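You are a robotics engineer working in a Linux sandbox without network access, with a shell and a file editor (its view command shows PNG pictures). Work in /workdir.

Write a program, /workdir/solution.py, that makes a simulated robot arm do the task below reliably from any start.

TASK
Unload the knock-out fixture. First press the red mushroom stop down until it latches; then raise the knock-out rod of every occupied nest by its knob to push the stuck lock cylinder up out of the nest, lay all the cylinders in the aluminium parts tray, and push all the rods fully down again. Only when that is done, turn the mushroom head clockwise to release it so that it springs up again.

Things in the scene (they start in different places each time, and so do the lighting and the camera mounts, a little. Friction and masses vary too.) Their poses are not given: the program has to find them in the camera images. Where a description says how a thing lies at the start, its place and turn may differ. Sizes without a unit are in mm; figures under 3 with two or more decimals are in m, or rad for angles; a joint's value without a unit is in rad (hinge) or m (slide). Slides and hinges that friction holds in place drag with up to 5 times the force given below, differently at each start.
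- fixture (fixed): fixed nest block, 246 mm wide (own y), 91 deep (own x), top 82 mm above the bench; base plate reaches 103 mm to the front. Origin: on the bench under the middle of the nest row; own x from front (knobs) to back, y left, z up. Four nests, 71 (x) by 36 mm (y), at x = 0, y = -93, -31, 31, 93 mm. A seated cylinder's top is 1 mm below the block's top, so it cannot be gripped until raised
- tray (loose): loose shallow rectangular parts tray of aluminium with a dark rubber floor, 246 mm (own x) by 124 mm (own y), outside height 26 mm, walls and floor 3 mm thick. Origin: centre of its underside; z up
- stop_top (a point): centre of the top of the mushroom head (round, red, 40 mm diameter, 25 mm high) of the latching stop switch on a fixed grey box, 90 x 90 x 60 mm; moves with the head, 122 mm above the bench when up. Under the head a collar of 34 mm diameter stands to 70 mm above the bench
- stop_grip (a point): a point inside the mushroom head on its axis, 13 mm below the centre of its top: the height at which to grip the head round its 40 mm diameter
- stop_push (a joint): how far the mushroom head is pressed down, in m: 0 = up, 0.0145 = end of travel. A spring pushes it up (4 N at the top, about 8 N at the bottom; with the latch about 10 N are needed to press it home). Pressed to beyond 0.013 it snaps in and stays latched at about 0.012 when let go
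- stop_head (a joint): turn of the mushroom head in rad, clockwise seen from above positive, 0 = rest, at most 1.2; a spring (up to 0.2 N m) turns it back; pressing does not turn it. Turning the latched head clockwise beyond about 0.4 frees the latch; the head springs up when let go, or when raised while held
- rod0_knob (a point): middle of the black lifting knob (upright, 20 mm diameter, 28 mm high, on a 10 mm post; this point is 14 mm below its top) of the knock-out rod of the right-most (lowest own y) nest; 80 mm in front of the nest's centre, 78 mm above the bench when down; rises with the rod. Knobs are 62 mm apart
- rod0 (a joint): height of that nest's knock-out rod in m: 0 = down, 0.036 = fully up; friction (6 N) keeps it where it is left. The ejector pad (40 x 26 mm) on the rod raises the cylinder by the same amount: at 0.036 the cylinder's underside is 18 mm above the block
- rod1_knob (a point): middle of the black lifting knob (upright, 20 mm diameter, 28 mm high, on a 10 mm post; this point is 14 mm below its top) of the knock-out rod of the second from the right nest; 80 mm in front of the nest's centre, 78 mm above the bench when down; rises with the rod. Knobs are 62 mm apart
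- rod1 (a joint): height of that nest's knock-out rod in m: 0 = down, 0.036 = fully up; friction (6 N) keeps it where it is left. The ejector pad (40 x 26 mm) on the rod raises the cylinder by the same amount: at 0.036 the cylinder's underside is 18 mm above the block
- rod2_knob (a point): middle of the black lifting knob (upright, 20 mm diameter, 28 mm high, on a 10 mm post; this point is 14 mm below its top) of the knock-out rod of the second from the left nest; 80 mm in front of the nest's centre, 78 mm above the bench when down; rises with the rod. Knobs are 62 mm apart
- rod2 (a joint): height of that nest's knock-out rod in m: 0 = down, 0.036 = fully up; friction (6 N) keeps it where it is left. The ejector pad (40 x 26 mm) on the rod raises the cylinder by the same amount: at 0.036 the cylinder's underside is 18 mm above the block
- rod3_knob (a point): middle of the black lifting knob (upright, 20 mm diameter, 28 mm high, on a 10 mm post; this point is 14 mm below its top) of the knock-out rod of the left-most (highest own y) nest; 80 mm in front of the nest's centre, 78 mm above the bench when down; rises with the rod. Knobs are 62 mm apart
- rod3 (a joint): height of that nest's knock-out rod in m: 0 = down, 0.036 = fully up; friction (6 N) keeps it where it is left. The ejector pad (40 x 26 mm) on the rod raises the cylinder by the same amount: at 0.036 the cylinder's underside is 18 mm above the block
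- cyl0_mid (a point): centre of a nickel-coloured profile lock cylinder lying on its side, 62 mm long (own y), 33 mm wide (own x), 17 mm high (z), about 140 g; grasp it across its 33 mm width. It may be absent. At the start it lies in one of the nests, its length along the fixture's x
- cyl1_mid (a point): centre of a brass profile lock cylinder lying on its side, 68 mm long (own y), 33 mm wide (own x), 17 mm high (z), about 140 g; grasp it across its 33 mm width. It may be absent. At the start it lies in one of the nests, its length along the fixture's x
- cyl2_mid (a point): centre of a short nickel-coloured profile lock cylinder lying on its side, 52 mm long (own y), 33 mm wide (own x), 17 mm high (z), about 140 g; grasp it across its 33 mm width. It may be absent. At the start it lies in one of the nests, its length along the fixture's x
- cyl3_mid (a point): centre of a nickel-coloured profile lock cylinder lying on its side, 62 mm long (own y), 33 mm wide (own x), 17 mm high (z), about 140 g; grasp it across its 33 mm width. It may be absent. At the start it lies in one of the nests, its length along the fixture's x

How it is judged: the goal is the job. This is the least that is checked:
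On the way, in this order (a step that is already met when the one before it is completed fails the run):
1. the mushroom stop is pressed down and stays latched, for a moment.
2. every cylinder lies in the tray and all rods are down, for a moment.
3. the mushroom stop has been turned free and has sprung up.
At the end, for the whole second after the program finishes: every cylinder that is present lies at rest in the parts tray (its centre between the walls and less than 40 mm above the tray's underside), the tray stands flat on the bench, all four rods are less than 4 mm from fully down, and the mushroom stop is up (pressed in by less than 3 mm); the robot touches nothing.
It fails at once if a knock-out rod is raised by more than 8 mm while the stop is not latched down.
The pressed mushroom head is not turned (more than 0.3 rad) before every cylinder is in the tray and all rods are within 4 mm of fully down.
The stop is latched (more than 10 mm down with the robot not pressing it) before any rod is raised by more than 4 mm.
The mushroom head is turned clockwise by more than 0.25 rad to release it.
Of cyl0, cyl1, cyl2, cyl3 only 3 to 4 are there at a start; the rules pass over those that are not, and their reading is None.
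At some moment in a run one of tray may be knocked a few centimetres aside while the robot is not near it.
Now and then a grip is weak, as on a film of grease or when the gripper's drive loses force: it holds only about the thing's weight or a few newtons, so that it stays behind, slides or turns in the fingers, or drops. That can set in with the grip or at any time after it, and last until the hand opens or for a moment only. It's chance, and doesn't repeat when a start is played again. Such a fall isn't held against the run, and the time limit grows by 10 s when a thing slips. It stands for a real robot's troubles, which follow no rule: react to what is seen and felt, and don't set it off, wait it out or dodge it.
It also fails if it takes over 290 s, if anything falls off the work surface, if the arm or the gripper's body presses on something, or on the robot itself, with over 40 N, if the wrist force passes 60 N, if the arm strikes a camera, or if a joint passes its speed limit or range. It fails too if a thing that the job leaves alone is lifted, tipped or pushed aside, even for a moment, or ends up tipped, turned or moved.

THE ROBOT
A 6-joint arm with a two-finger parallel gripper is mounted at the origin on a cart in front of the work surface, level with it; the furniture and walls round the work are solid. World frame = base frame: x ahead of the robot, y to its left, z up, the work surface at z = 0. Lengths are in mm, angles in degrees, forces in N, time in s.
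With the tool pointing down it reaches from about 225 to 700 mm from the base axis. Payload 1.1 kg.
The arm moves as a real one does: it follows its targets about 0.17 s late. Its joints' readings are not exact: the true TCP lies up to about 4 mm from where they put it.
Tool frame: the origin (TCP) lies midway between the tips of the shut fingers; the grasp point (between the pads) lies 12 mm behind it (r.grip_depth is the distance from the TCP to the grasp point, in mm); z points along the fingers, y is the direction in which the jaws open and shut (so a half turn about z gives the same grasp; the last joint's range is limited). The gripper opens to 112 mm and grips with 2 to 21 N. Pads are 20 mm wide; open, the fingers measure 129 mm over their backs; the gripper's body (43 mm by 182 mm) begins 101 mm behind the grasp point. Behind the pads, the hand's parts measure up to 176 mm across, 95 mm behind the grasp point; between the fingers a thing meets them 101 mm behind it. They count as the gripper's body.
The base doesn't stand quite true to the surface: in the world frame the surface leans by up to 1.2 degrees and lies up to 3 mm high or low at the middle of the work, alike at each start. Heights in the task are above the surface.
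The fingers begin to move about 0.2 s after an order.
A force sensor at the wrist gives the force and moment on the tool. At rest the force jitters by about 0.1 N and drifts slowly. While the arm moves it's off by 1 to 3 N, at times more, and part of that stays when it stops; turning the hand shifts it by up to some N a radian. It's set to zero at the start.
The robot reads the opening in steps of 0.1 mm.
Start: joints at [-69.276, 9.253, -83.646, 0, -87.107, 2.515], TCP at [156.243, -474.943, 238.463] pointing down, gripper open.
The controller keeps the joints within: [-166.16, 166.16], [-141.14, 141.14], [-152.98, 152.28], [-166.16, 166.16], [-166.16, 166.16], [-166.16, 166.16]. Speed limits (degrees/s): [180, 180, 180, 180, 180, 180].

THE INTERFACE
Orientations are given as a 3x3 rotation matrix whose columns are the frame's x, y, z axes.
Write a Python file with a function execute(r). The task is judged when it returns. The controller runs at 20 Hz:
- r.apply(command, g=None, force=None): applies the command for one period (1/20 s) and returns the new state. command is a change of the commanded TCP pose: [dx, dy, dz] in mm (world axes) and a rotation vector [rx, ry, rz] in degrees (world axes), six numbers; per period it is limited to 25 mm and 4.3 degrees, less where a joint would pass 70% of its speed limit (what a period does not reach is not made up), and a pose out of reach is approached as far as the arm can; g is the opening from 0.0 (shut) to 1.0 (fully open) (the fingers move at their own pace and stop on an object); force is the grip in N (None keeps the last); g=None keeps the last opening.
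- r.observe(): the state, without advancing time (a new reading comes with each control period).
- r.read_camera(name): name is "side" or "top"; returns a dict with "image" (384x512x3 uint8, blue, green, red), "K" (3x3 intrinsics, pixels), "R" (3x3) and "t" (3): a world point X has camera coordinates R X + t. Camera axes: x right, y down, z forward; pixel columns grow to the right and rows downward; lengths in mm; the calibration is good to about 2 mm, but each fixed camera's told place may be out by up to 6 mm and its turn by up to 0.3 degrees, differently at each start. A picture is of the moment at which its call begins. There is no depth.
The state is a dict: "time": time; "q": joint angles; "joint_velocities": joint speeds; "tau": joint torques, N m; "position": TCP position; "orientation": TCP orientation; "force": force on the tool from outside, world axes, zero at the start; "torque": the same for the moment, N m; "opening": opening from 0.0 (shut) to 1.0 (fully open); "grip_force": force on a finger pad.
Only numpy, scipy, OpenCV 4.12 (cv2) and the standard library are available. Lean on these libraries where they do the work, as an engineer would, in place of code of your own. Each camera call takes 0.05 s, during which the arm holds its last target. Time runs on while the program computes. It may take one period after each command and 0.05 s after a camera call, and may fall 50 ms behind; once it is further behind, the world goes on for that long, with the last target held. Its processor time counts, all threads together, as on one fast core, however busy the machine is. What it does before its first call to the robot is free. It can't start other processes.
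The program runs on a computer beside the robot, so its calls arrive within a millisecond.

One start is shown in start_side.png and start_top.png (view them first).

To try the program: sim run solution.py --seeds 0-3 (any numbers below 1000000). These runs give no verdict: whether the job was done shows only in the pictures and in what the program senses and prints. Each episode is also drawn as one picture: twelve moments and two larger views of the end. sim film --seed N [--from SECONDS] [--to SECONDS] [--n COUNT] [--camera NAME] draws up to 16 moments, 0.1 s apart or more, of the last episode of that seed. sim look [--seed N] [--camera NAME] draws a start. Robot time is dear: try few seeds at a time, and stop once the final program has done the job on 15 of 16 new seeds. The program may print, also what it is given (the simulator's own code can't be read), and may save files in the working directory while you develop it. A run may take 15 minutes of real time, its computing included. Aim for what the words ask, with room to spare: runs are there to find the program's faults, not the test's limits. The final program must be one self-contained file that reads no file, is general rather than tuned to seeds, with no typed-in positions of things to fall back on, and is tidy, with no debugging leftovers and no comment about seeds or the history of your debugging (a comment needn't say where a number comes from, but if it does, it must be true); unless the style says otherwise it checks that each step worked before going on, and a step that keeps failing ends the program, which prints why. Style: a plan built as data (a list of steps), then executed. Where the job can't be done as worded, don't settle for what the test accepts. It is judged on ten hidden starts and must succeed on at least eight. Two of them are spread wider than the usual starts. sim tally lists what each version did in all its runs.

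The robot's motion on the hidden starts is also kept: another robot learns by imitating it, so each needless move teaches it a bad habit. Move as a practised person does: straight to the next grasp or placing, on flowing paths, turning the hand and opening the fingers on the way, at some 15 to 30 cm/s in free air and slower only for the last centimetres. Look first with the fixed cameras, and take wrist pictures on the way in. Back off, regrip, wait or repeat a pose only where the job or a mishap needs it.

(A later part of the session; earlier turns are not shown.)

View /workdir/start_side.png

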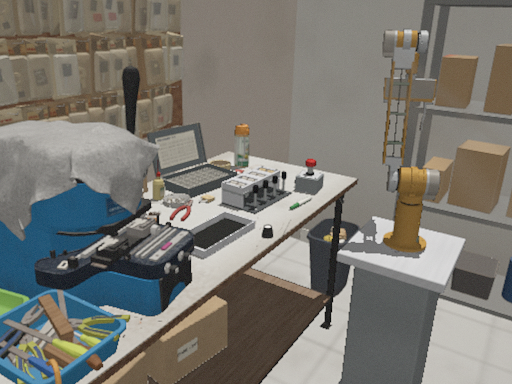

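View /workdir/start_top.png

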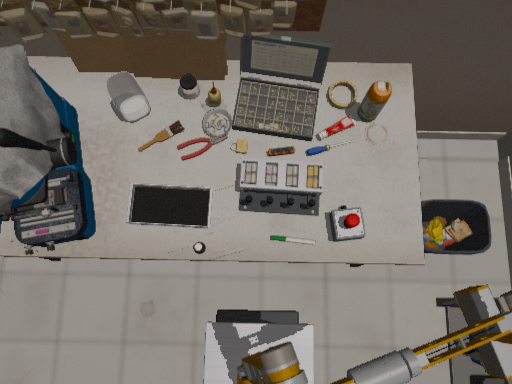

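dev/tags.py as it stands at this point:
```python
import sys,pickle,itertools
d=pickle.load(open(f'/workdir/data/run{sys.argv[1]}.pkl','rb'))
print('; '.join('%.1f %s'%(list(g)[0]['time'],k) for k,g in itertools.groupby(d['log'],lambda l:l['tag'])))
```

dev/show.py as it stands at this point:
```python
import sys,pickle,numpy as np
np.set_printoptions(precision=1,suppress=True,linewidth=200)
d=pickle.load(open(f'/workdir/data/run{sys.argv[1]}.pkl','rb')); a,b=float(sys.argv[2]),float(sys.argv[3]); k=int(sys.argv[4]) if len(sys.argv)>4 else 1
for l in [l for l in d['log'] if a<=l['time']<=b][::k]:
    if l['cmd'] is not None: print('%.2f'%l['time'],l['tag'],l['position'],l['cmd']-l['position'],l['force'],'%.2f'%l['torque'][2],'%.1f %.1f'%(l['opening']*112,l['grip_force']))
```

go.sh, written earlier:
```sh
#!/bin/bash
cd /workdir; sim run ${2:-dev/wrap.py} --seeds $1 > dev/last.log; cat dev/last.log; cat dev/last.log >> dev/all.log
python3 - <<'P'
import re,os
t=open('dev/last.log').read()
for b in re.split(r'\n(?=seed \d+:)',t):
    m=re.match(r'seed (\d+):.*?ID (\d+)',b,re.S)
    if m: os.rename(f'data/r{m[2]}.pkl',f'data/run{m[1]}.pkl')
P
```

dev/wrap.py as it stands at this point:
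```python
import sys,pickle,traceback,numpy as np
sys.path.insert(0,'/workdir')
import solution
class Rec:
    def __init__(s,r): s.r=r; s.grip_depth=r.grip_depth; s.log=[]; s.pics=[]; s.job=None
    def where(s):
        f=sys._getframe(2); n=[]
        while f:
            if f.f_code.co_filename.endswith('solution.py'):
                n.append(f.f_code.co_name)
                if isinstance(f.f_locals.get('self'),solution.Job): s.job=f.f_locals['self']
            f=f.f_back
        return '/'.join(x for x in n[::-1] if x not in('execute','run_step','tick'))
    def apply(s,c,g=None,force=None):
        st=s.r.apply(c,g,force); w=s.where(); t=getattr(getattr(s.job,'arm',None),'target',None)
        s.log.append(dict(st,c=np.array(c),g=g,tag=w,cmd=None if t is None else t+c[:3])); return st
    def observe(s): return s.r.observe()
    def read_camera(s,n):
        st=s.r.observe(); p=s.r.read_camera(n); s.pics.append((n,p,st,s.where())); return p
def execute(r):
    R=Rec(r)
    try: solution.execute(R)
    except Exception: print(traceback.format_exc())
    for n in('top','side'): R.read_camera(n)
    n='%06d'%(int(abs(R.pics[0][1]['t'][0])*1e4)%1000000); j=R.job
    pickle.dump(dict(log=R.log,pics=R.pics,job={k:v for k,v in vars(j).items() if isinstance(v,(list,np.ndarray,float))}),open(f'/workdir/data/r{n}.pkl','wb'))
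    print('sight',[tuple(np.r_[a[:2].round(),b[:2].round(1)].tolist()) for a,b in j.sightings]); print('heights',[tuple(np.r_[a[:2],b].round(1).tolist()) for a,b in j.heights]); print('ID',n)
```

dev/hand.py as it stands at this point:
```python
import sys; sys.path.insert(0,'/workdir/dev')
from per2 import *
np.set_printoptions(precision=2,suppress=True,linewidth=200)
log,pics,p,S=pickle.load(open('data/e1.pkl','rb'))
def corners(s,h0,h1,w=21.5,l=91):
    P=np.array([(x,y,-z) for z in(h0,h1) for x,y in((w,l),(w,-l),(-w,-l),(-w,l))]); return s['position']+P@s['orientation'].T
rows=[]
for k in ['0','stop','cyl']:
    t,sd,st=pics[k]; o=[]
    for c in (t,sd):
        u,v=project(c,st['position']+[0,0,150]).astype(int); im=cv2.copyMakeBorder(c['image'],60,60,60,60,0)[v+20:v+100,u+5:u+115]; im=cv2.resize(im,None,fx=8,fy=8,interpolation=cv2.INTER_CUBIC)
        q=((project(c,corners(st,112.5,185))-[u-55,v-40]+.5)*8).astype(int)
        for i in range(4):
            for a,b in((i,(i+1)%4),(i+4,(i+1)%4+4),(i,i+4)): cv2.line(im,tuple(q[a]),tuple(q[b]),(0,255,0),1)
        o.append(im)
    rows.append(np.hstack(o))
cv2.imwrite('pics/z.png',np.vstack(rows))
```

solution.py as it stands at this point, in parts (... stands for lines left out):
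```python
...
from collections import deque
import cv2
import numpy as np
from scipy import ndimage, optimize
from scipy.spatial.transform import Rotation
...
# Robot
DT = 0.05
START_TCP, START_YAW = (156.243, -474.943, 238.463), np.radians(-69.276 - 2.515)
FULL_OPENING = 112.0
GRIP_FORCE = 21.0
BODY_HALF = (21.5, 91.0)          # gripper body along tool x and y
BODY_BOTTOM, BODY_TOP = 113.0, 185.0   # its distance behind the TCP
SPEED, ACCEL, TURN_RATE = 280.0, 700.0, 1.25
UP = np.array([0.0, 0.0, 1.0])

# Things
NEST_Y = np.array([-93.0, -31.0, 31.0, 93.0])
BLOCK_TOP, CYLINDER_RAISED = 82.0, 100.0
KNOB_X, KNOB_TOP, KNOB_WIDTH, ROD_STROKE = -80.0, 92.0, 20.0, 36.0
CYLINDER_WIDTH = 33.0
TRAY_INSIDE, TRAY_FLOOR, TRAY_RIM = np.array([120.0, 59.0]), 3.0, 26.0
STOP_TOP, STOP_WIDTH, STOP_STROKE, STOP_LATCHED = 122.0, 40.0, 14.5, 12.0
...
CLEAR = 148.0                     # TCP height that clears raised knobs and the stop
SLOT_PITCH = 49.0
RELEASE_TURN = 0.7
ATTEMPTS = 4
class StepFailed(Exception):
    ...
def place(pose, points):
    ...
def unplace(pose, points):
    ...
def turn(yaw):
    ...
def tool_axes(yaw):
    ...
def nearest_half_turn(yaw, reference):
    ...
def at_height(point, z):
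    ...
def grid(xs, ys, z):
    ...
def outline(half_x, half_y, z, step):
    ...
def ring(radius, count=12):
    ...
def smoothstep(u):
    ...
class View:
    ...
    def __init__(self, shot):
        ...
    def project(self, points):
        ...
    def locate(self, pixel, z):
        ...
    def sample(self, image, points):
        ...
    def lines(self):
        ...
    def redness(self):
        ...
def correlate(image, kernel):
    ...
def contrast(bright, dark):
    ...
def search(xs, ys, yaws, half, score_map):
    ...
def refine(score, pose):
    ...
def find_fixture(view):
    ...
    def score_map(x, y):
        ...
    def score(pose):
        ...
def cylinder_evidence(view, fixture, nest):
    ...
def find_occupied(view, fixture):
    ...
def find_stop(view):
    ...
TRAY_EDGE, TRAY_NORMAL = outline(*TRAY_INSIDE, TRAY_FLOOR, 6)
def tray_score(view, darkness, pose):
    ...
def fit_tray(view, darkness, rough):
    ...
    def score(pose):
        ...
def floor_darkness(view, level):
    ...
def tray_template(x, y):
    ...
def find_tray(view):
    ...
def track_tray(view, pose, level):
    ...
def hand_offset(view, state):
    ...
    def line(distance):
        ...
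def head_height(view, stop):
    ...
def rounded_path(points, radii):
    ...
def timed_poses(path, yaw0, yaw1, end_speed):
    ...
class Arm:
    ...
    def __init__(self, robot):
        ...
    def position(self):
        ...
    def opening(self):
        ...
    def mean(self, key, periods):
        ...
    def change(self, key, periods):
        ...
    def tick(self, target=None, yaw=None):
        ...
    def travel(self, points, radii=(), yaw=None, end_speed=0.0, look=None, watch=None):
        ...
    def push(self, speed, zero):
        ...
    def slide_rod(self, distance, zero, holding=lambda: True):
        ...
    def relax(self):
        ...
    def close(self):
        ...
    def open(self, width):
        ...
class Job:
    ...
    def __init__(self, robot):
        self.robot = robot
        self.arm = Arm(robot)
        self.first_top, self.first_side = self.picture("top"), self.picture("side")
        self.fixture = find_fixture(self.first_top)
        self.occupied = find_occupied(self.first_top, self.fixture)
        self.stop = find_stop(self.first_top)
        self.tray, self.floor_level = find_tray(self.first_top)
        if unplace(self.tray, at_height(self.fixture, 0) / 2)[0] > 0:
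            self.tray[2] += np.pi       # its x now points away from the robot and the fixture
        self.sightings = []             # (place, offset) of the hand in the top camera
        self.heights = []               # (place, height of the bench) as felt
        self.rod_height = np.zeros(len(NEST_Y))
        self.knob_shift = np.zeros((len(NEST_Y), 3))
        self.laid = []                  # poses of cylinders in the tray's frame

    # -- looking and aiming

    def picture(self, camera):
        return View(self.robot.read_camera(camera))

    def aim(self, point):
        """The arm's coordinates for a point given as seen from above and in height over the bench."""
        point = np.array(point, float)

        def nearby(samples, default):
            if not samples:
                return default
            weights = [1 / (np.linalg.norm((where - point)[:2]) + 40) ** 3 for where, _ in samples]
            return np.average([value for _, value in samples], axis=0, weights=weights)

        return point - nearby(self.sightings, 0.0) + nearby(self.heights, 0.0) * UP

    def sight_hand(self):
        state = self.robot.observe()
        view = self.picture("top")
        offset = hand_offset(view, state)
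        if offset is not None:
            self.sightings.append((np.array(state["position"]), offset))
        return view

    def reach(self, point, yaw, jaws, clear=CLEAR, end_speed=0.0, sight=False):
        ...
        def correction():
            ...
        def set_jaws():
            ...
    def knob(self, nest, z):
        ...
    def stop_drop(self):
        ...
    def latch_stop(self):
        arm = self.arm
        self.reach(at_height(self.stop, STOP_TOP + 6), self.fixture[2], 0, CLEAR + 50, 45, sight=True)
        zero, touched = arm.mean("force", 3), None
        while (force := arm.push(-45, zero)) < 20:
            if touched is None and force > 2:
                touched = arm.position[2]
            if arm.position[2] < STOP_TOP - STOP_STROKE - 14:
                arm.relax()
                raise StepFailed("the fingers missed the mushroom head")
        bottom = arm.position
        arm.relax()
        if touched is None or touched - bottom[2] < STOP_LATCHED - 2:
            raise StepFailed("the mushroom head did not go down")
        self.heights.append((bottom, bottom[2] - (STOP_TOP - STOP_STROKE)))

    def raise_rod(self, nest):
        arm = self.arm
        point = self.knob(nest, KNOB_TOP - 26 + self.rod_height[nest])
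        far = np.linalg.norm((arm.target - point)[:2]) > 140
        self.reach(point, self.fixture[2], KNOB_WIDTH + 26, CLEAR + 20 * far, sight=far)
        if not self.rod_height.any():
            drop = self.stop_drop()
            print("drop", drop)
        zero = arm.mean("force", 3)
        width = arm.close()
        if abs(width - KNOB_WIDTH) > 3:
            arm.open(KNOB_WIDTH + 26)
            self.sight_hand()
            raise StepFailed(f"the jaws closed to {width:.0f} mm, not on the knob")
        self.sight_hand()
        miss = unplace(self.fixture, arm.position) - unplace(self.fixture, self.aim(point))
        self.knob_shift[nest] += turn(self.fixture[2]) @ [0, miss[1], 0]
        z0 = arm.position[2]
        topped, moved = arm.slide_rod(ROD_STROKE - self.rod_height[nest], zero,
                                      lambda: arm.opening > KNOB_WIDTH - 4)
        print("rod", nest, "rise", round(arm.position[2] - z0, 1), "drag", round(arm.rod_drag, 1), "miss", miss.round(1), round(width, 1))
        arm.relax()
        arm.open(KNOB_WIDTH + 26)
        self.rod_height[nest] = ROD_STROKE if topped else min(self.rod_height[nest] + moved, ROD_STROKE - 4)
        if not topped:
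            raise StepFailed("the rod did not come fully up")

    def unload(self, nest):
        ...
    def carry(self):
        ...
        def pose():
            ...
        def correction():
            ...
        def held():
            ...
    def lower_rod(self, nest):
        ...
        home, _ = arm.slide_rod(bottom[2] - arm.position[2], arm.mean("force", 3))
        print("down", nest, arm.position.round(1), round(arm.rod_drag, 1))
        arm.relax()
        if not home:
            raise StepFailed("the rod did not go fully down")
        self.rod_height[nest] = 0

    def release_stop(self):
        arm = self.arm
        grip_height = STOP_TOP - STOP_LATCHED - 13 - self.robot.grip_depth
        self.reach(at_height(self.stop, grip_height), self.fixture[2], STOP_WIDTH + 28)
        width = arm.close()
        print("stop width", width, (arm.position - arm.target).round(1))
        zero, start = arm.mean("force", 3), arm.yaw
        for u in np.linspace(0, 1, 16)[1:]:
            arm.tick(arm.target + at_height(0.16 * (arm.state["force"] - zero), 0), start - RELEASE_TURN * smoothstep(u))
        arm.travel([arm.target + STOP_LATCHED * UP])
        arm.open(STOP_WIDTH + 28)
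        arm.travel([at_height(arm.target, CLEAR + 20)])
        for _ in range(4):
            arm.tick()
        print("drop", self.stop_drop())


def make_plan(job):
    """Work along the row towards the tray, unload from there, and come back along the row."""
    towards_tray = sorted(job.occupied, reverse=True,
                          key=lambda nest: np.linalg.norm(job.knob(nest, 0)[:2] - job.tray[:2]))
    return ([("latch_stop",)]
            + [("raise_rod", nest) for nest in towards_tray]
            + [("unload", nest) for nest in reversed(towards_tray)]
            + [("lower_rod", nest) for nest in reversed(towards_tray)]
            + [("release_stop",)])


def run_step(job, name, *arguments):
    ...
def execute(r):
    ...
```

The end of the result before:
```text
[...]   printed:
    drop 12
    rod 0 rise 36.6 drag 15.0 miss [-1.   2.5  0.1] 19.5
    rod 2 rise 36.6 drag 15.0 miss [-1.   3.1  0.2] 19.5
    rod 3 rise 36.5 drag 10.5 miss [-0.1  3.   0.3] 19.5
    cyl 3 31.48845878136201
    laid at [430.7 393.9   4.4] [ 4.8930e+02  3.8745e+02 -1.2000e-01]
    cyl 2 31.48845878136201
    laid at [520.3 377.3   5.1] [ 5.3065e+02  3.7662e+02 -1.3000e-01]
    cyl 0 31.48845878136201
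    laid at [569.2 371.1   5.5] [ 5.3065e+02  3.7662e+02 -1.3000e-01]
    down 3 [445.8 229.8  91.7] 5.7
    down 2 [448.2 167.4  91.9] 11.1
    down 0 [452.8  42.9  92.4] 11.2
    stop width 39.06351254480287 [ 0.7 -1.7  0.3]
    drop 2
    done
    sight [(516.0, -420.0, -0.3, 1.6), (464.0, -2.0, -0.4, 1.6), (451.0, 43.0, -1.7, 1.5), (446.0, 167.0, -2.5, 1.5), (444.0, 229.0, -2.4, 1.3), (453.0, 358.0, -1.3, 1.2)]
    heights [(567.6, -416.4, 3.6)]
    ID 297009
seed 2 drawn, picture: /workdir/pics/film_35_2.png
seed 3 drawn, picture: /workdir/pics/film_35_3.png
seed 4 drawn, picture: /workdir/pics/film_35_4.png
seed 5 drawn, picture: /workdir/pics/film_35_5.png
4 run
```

```bash
cd /workdir; python3 dev/tags.py 3; python3 dev/show.py 3 4.5 7.6;  python3 dev/show.py 4 4.7 5.9
```

View /workdir/pics/film_35_5.png

```text
0.4 latch_stop/reach/travel; 4.2 latch_stop/push; 4.9 latch_stop/relax; 5.0 latch_stop/reach/travel; 6.4 latch_stop/push; 7.3 latch_stop/relax; 7.4 latch_stop/reach/travel; 8.9 latch_stop/push; 9.8 latch_stop/relax; 9.9 latch_stop/reach/travel; 11.4 latch_stop/push; 12.3 latch_stop/relax
4.51 latch_stop/push [395.  328.6 120.2] [-1.2  0.6 -8. ] [-0.6 -0.   2.2] -0.00 0.4 1.5
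4.56 latch_stop/push [395.  328.6 119.3] [-1.3  0.6 -9.3] [-0.5 -0.2  3.4] -0.01 0.4 1.7
4.61 latch_stop/push [395.  328.5 118.3] [ -1.4   0.6 -10.5] [-1.  -0.8  7.4] -0.01 0.4 3.7
4.66 latch_stop/push [395.2 328.7 117.9] [ -1.7   0.4 -12.4] [-2.7 -1.4 11.4] -0.01 0.4 5.8
4.71 latch_stop/push [395.3 328.7 117.2] [ -2.2   0.1 -13.9] [-3.5 -2.  13.8] -0.01 0.4 7.2
4.76 latch_stop/push [395.4 328.8 116.3] [ -2.8  -0.3 -15.3] [-4.8 -2.5 15.8] -0.01 0.4 8.5
4.81 latch_stop/push [395.5 328.6 115. ] [ -3.7  -0.5 -16.2] [-5.9 -3.3 22.3] -0.01 0.4 13.5
4.86 latch_stop/relax [396.  329.1 112.3] [-2.9 -0.8 -8.1] [-1.5 -1.   6.9] -0.01 0.4 2.6
4.91 latch_stop/relax [395.8 329.  108.2] [-1.5 -0.5  1.4] [-0.4  0.2  4. ] -0.01 0.4 3.2
4.96 latch_stop/relax [395.8 328.9 108.2] [-0.3 -0.3  6.8] [-0.5 -0.4  5.9] 0.00 0.4 3.2
5.01 latch_stop/reach/travel [395.7 328.9 108.6] [-0.2 -0.3  7.3] [ 0.5 -0.1  2.3] -0.00 0.4 1.8
5.11 latch_stop/reach/travel [391.7 327.9 109.9] [3.9 0.7 8.5] [-0.8 -0.2 -0.7] -0.01 0.4 0.0
5.16 latch_stop/reach/travel [391.  327.4 111.3] [ 4.6  1.2 11.5] [-0.8 -0.2 -0.8] -0.01 0.4 0.0
5.21 latch_stop/reach/travel [392.  327.8 112.9] [ 3.6  0.8 16. ] [-1.1 -0.1 -1. ] 0.00 0.4 0.0
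5.26 latch_stop/reach/travel [393.8 328.5 115.5] [ 1.8  0.2 21.2] [ 0.8  0.7 -1.5] 0.00 0.4 0.0
5.31 latch_stop/reach/travel [394.3 327.7 119.9] [ 1.4  0.9 26.3] [ 0.1 -0.6 -1.2] -0.01 0.4 0.0
5.36 latch_stop/reach/travel [394.5 328.  126.2] [ 1.2  0.6 31.3] [-0.1  0.4 -0.7] -0.00 0.4 0.0
5.41 latch_stop/reach/travel [394.9 328.1 134.2] [ 0.8  0.5 34.3] [-0.4 -0.1 -0.4] -0.01 0.4 0.0
5.46 latch_stop/reach/travel [395.3 328.4 143.4] [ 0.4  0.3 34.3] [-0.6  0.5 -0.4] -0.00 0.4 0.0
5.51 latch_stop/reach/travel [395.7 328.6 153.3] [-0.   0.1 31.9] [-0.7  0.1 -1.4] -0.00 0.4 0.0
5.56 latch_stop/reach/travel [396.  328.9 163. ] [-0.4 -0.1 28. ] [ 0.3 -0.1 -0.6] -0.00 0.4 0.0
5.61 latch_stop/reach/travel [396.1 329.  171.9] [-0.8 -0.2 23.2] [-0.2 -0.1  0. ] -0.01 0.4 0.0
5.66 latch_stop/reach/travel [396.2 329.1 179.4] [-1.1 -0.2 17.9] [-0.7  0.2  0.4] -0.00 0.4 0.0
5.71 latch_stop/reach/travel [396.1 329.1 185.5] [-1.3 -0.  11.6] [-0.8  0.9  1. ] -0.00 0.4 0.0
5.76 latch_stop/reach/travel [396. 329. 190.] [-1.3  0.1  4.5] [-0.4  0.2  0.6] -0.00 0.4 0.0
5.81 latch_stop/reach/travel [396.  328.9 192.6] [-1.3  0.2 -2.4] [-0.5  0.1  0.3] -0.01 0.4 0.0
5.86 latch_stop/reach/travel [395.8 328.8 193. ] [-1.2  0.4 -9. ] [-0.6 -0.  -0.4] 0.00 0.4 0.0
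5.91 latch_stop/reach/travel [396.  328.9 192.5] [ -1.4   0.3 -16.3] [-1.1  0.1 -0.2] -0.00 0.4 0.0
5.96 latch_stop/reach/travel [396.7 329.7 190.2] [ -2.2  -0.5 -22.1] [-0.2 -0.   0.3] -0.00 0.4 0.0
6.01 latch_stop/reach/travel [396.6 329.9 185.7] [ -2.1  -0.7 -25. ] [-1.3  0.2 -0.1] -0.00 0.4 0.0
6.06 latch_stop/reach/travel [396.3 329.8 179.3] [ -1.8  -0.6 -25.4] [-1.2 -0.4  0.6] -0.00 0.4 0.0
6.11 latch_stop/reach/travel [395.9 329.7 172. ] [ -1.4  -0.5 -24.1] [-0.4 -0.   0.4] -0.01 0.4 0.0
6.16 latch_stop/reach/travel [395.4 329.5 164.6] [ -1.   -0.3 -22.1] [-0.7 -0.6 -0.3] -0.00 0.4 0.0
6.21 latch_stop/reach/travel [395.1 329.4 157.5] [ -0.7  -0.1 -19.7] [-1.  -0.6 -0. ] -0.01 0.4 0.0
6.26 latch_stop/reach/travel [394.8 329.3 151.1] [ -0.4  -0.1 -17.3] [-0.7  1.2 -0.3] -0.00 0.4 0.0
6.31 latch_stop/reach/travel [394.7 329.2 145.4] [ -0.3  -0.  -14.8] [-1.   0.7 -0.6] -0.01 0.4 0.0
6.36 latch_stop/reach/travel [394.5 329.2 140.4] [ -0.1   0.  -12.4] [-0.5  0.8 -0.9] -0.00 0.4 0.0
6.41 latch_stop/push [394.4 329.2 136.2] [ -0.   -0.  -10.4] [-0.   0.7 -0.7] -0.01 0.4 0.0
6.46 latch_stop/push [394.4 329.2 132.6] [ 0.1 -0.1 -9.1] [-0.3 -0.  -0.3] -0.01 0.4 0.0
6.51 latch_stop/push [394.5 329.3 129.6] [ 0.2 -0.2 -8.4] [-0.8  0.  -0.1] -0.00 0.4 0.0
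6.56 latch_stop/push [394.5 329.3 127. ] [ 0.1 -0.4 -8. ] [-0.7  0.3 -0.1] -0.00 0.4 0.0
6.61 latch_stop/push [394.5 329.3 124.5] [ 0.1 -0.5 -7.8] [-0.3  0.5  0.2] 0.00 0.4 0.0
6.66 latch_stop/push [394.5 329.3 122.1] [ 0.2 -0.6 -7.6] [-0.7  0.8 -0.3] -0.01 0.4 0.0
6.71 latch_stop/push [394.5 329.3 119.8] [ 0.2 -0.6 -7.6] [-0.7  0.5 -0.4] -0.00 0.4 0.0
6.76 latch_stop/push [394.5 329.3 117.5] [ 0.3 -0.6 -7.5] [-0.2  0.6 -0.2] -0.00 0.4 0.0
6.81 latch_stop/push [394.5 329.3 115.2] [ 0.4 -0.7 -7.5] [-0.6  0.3 -0.4] -0.01 0.4 0.0
6.86 latch_stop/push [394.4 329.2 112.9] [ 0.4 -0.7 -7.4] [-0.8  0.5 -0.7] -0.01 0.4 0.0
6.91 latch_stop/push [394.4 329.2 110.6] [ 0.4 -0.8 -7.4] [-0.4  0.1 -0.3] -0.00 0.4 0.0
6.96 latch_stop/push [394.4 329.2 108.6] [ 0.5 -0.9 -7.6] [-1.   0.3  3.7] -0.00 0.4 3.0
7.01 latch_stop/push [394.4 329.2 108.5] [ 0.4 -1.  -9.7] [-0.9  0.1  5.7] -0.00 0.4 3.1
7.06 latch_stop/push [394.6 329.3 107.5] [  0.3  -1.2 -11. ] [-1.7 -0.8  7.1] -0.01 0.4 3.4
7.11 latch_stop/push [394.7 329.2 105.9] [  0.   -1.4 -11.6] [-2.9 -1.3 13.1] 0.01 0.4 8.4
7.16 latch_stop/push [394.9 329.5 105.9] [ -0.6  -2.  -13.9] [-3.8 -2.2 14. ] -0.01 0.4 6.9
7.21 latch_stop/push [395.  329.6 105.7] [ -1.2  -2.6 -16. ] [-5.5 -3.3 19.5] -0.01 0.4 10.0
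7.26 latch_stop/relax [395.2 329.6 105.7] [ -1.   -1.8 -10.6] [-6.2 -4.9 22.2] -0.02 0.4 11.4
7.31 latch_stop/relax [395.  329.7 105.7] [-0.4 -1.1 -5.3] [-6.5 -5.3 20.1] -0.05 0.4 10.5
7.36 latch_stop/relax [395.2 329.6 105.7] [-0.1 -0.1  0. ] [-7.  -4.4 20.4] -0.03 0.4 10.5
7.41 latch_stop/reach/travel [394.9 329.6 105.9] [ 0.1 -0.   0.8] [-4.8 -3.3 13.9] -0.01 0.4 7.2
7.51 latch_stop/reach/travel [394.6 329.1 106.3] [0.4 0.5 2.9] [-1.5  0.1  5.8] -0.00 0.4 3.5
7.56 latch_stop/reach/travel [394.5 329.2 107.4] [0.5 0.4 6. ] [-1.1 -0.1  6.2] -0.00 0.4 3.4
4.70 latch_stop/relax [443.4 299.2 114.2] [-2.6 -1.1 -9.9] [-4.  -3.9 23.6] 0.02 0.4 13.7
4.75 latch_stop/relax [443.7 299.3 113.2] [-1.7 -0.7 -3.4] [-3.  -3.9 19.6] 0.00 0.4 10.3
4.80 latch_stop/relax [443.5 299.4 110.7] [-0.6 -0.3  4.7] [ 2.7 -1.8  5. ] 0.02 0.4 3.0
4.85 latch_stop/reach/travel [443.4 299.4 110.2] [-0.5 -0.3  6.1] [ 2.6 -1.5  2.8] -0.04 0.4 1.2
4.95 latch_stop/reach/travel [439.9 297.7 110.5] [3.1 1.4 8.1] [ 1.2 -0.1 -0.3] 0.01 0.4 0.0
5.00 latch_stop/reach/travel [439.2 297.  111.7] [ 3.8  2.2 11. ] [ 1.5 -0.8 -0.3] 0.01 0.4 0.0
5.05 latch_stop/reach/travel [439.9 297.7 113.3] [ 3.2  1.5 15. ] [ 2.  -0.2 -0.7] 0.02 0.4 0.0
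5.10 latch_stop/reach/travel [441.4 298.7 115.6] [ 1.6  0.5 20. ] [ 2.4 -0.1 -0.9] 0.01 0.4 0.0
5.15 latch_stop/reach/travel [441.4 298.8 119.4] [ 1.7  0.4 25.2] [ 1.7  0.3 -0.8] 0.01 0.4 0.0
5.20 latch_stop/reach/travel [441.7 298.9 125.1] [ 1.5  0.4 30.1] [ 2.2 -0.9 -1.2] 0.02 0.4 0.0
5.25 latch_stop/reach/travel [442.  299.1 132.7] [ 1.2  0.1 33.4] [ 2.6 -0.8 -0.9] 0.01 0.4 0.0
5.30 latch_stop/reach/travel [442.4 299.4 141.6] [ 0.8 -0.1 33.8] [ 2.1 -0.2 -0.3] 0.01 0.4 0.0
5.35 latch_stop/reach/travel [442.8 299.7 151.2] [ 0.4 -0.3 31.9] [ 1.1 -1.  -0.6] 0.02 0.4 0.0
5.40 latch_stop/reach/travel [443.1 299.9 160.7] [-0.  -0.5 28.4] [ 1.8 -0.6 -0.1] 0.01 0.4 0.0
5.45 latch_stop/reach/travel [443.3 300.1 169.5] [-0.4 -0.7 24. ] [ 1.7 -1.1 -0.6] 0.02 0.4 0.0
5.50 latch_stop/reach/travel [443.4 300.2 177.2] [-0.7 -0.7 19.1] [ 2.1 -0.8  0.2] 0.02 0.4 0.0
5.55 latch_stop/reach/travel [443.4 300.1 183.5] [-0.9 -0.6 14.2] [ 2.  -0.5  0. ] 0.01 0.4 0.0
5.60 latch_stop/reach/travel [443.2 300.  188.4] [-1.1 -0.5  7.7] [ 2.3 -0.2  0.3] 0.01 0.4 0.0
5.65 latch_stop/reach/travel [443.1 299.9 191.8] [-1.1 -0.3  1.2] [ 2.2 -0.6  0.3] 0.01 0.4 0.0
5.70 latch_stop/reach/travel [442.9 299.8 193.2] [-1.  -0.2 -5. ] [ 2.2 -0.8  0.8] 0.02 0.4 0.0
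5.75 latch_stop/reach/travel [442.8 299.7 193.2] [ -1.   -0.1 -11.4] [ 2.  -0.6  0.1] 0.01 0.4 0.0
5.80 latch_stop/reach/travel [443.4 300.2 192.2] [ -1.7  -0.5 -18.3] [ 2.1 -0.7  1.2] 0.01 0.4 0.0
5.85 latch_stop/reach/travel [443.8 300.5 188.8] [ -2.1  -0.8 -22.6] [ 1.8 -0.8  0.3] 0.01 0.4 0.0
5.90 latch_stop/reach/travel [443.3 300.1 183.9] [ -1.7  -0.5 -24.8] [ 1.4 -1.1  0.8] 0.01 0.4 0.0
```

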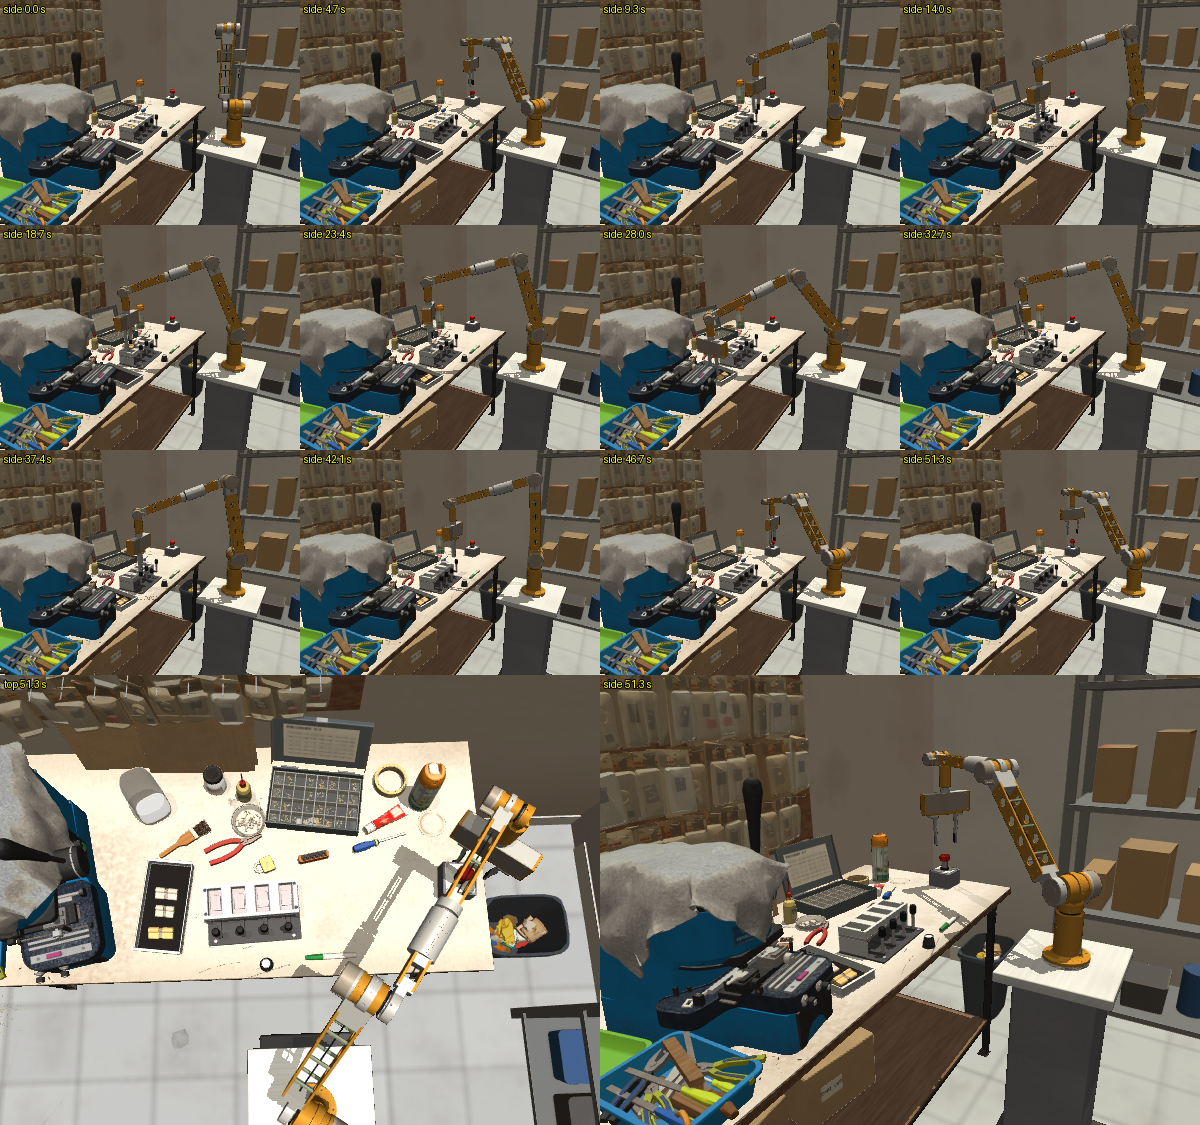

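```bash
cd /workdir; cat > dev/ed.py <<'E'
class Ed:
    def __init__(s,f='/workdir/solution.py'): s.f=f; s.s=open(f).read()
    def rep(s,a,b):
        assert s.s.count(a)==1,(s.s.count(a),a); s.s=s.s.replace(a,b)
    def between(s,a,b,new):
        i=s.s.index(a); j=s.s.index(b,i); s.s=s.s[:i]+new+s.s[j:]
    def save(s): open(s.f,'w').write(s.s)
E
python3 - <<'E'
import sys; sys.path.insert(0,'dev')
from ed import Ed
e=Ed()
e.between('        zero, touched = arm.mean','    def raise_rod','''        zero, touched = arm.mean("force", 3), None
        nominal = self.aim(at_height(self.stop, STOP_TOP - STOP_STROKE))[2]
        while True:
            force, z = arm.push(-35, zero), arm.position[2]
            if touched is None and force > 2:
                touched = z
            # The latch resists on the way down, so force alone does not mark the end of travel.
            deep = touched is not None and touched - z > STOP_LATCHED
            if (deep and force > 15 and arm.change("position", 1)[2] > -0.4) or force > 36 or z < nominal - 12:
                break
        arm.relax()
        if abs(z - nominal) > (12 if deep else 5):
            raise StepFailed("the mushroom head was not pressed home")
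        self.bench += z - nominal

''')
e.between('    def aim(','    def sight_hand','''    def aim(self, point):
        """The arm's coordinates for a point given as seen from above and in height over the bench."""
        point = np.array(point, float)
        point[2] += self.bench + BENCH_LEAN @ (point[:2] - self.fixture[:2])
        if not self.sightings:
            return point
        places, offsets = np.array(self.sightings).transpose(1, 0, 2)
        weights = (np.linalg.norm((places - point)[:, :2], axis=1) + 40) ** -3.0
        return point - np.average(offsets, axis=0, weights=weights)

''')
e.rep('''        self.heights = []               # (place, height of the bench) as felt
''','''        self.bench = 0.0                # height of the bench under the fixture, as felt
''')
e.rep('''SPEED, ACCEL''','''BENCH_LEAN = np.array([0.016, -0.003])   # rise of the bench per mm of the base's x and y
SPEED, ACCEL''')
e.save()
e=Ed('dev/wrap.py'); e.rep("print('heights',[tuple(np.r_[a[:2],b].round(1).tolist()) for a,b in j.heights]); ","print('bench',round(j.bench,1),end=' '); "); e.save()
E
cat > dev/dropdata.py <<'E'
import sys; sys.path.insert(0,'/workdir/dev')
import wrap, solution, numpy as np
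from solution import *
def carry(self):
    arm=self.arm; rng=np.random.default_rng(int(self.fixture[0]*1000)+len(self.laid))
    goal=self.aim(place(self.tray,[-30,0,10])); cruise=arm.target[2]+48; start=arm.target
    d=np.linalg.norm((goal-start)[:2])*rng.uniform(0.02,.75)
    def w():
        if np.linalg.norm((arm.target-start)[:2])>d: arm.jaws=40
        if arm.opening>38: raise StepFailed
    try: arm.travel([at_height(start,cruise),at_height(goal,cruise-15),goal],[30,75],nearest_half_turn(self.tray[2]+np.pi/2,arm.yaw),35,None,w)
    except StepFailed: pass
    p=arm.position; az=np.arctan2(p[1],p[0]); az-=np.sign(self.tray[1])*.55
    arm.travel([at_height(arm.target,190),[470*np.cos(az),470*np.sin(az),190]],[40],az)
    for i in range(3): arm.tick()
    self.picture('top'); self.picture('side'); self.laid.append(p)
solution.Job.carry=carry
mp=solution.make_plan
solution.make_plan=lambda j:[s for s in mp(j) if s[0] not in('lower_rod','release_stop')]
execute=wrap.execute
E
dev/go.sh 3,4,6,20 dev/dropdata.py
```

```text
seed 3: ran (44.89 s, 0.34 s of it while the program computed)
  peaks (forces smoothed over 0.04 s; joint_speed as a share of its limit): {'wrist_N': 29.01, 'joint_speed': 0.31}
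  printed:
    drop 11
    rod 3 rise 36.7 drag 15.5 miss [-0.7  2.6  0.2] 19.6
    rod 2 rise 36.6 drag 14.4 miss [-0.3  2.1  0.2] 19.6
    rod 1 rise 36.5 drag 10.6 miss [0.7 1.6 0.2] 19.5
    rod 0 rise 36.6 drag 15.5 miss [1.2 1.  0.2] 19.5
    cyl 0 31.48845878136201
    cyl 1 31.48845878136201
    cyl 2 31.48845878136201
    cyl 3 31.48845878136201
    done
    sight [(379.0, 273.0, 0.8, -1.6), (491.0, 46.0, 1.9, -2.4), (506.0, 8.0, 1.0, -2.1), (485.0, -50.0, 0.6, -2.2), (463.0, -109.0, 1.3, -2.7), (441.0, -167.0, 2.1, -3.3)]
    bench 2.0 ID 046640
seed 4: ran (43.63 s, 0.28 s of it while the program computed)
  peaks (forces smoothed over 0.04 s; joint_speed as a share of its limit): {'wrist_N': 29.25, 'joint_speed': 0.43}
  printed:
    drop 11
    rod 3 rise 36.5 drag 10.1 miss [-2.4  2.6  0.2] 19.5
    rod 2 rise 36.7 drag 14.9 miss [-0.1  2.8  0.2] 19.5
    rod 1 rise 36.5 drag 9.3 miss [-0.6  3.1  0.2] 19.6
    rod 0 rise 36.6 drag 15.7 miss [0.6 3.4 0.2] 19.6
    cyl 0 31.48845878136201
    cyl 1 31.48845878136201
    cyl 2 31.48845878136201
    cyl 3 31.48845878136201
    done
    sight [(419.0, 247.0, -3.7, 1.7), (499.0, 171.0, -6.3, 2.2), (476.0, 114.0, -6.2, 2.3), (450.0, 57.0, -6.7, 3.1), (425.0, 0.0, -5.8, 3.3)]
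    bench 1.4 ID 422304
seed 6: ran (33.92 s, 0.27 s of it while the program computed)
  peaks (forces smoothed over 0.04 s; joint_speed as a share of its limit): {'wrist_N': 29.27, 'joint_speed': 0.19}
  printed:
    drop 12
    rod 1 rise 36.6 drag 15.8 miss [-1.   1.1  0.1] 19.5
    rod 2 rise 36.6 drag 15.0 miss [-0.7  1.7  0.2] 19.6
    rod 3 rise 36.6 drag 14.7 miss [-0.   2.   0.2] 19.6
    cyl 3 31.48845878136201
    cyl 2 31.48845878136201
    cyl 1 31.48845878136201
    done
    sight [(403.0, -381.0, 3.9, -2.5), (431.0, -171.0, 2.6, -0.5), (425.0, -129.0, 1.3, -0.3), (447.0, -70.0, 0.7, 0.1), (468.0, -11.0, 0.7, 0.2)]
    bench 1.7 ID 243810
seed 20: ran (33.96 s, 0.26 s of it while the program computed)
  peaks (forces smoothed over 0.04 s; joint_speed as a share of its limit): {'wrist_N': 30.56, 'joint_speed': 0.26}
  printed:
    drop 12
    rod 1 rise 36.6 drag 15.1 miss [-1.   0.9  0.1] 19.5
    rod 2 rise 36.7 drag 14.7 miss [-1.1  1.7  0.1] 19.5
    rod 3 rise 36.6 drag 14.4 miss [-0.4  2.1  0.2] 19.5
    cyl 3 31.48845878136201
    cyl 2 31.48845878136201
    cyl 1 31.48845878136201
    done
    sight [(480.0, -311.0, 2.8, -5.8), (458.0, 12.0, 0.0, -2.9), (449.0, 49.0, -1.1, -3.4), (424.0, 107.0, -2.1, -3.5), (400.0, 165.0, -2.3, -3.6)]
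    bench 1.0 ID 519295
seed 3 drawn, picture: /workdir/pics/film_39_3.png
seed 4 drawn, picture: /workdir/pics/film_39_4.png
seed 6 drawn, picture: /workdir/pics/film_39_6.png
seed 20 drawn, picture: /workdir/pics/film_39_20.png
4 run
```

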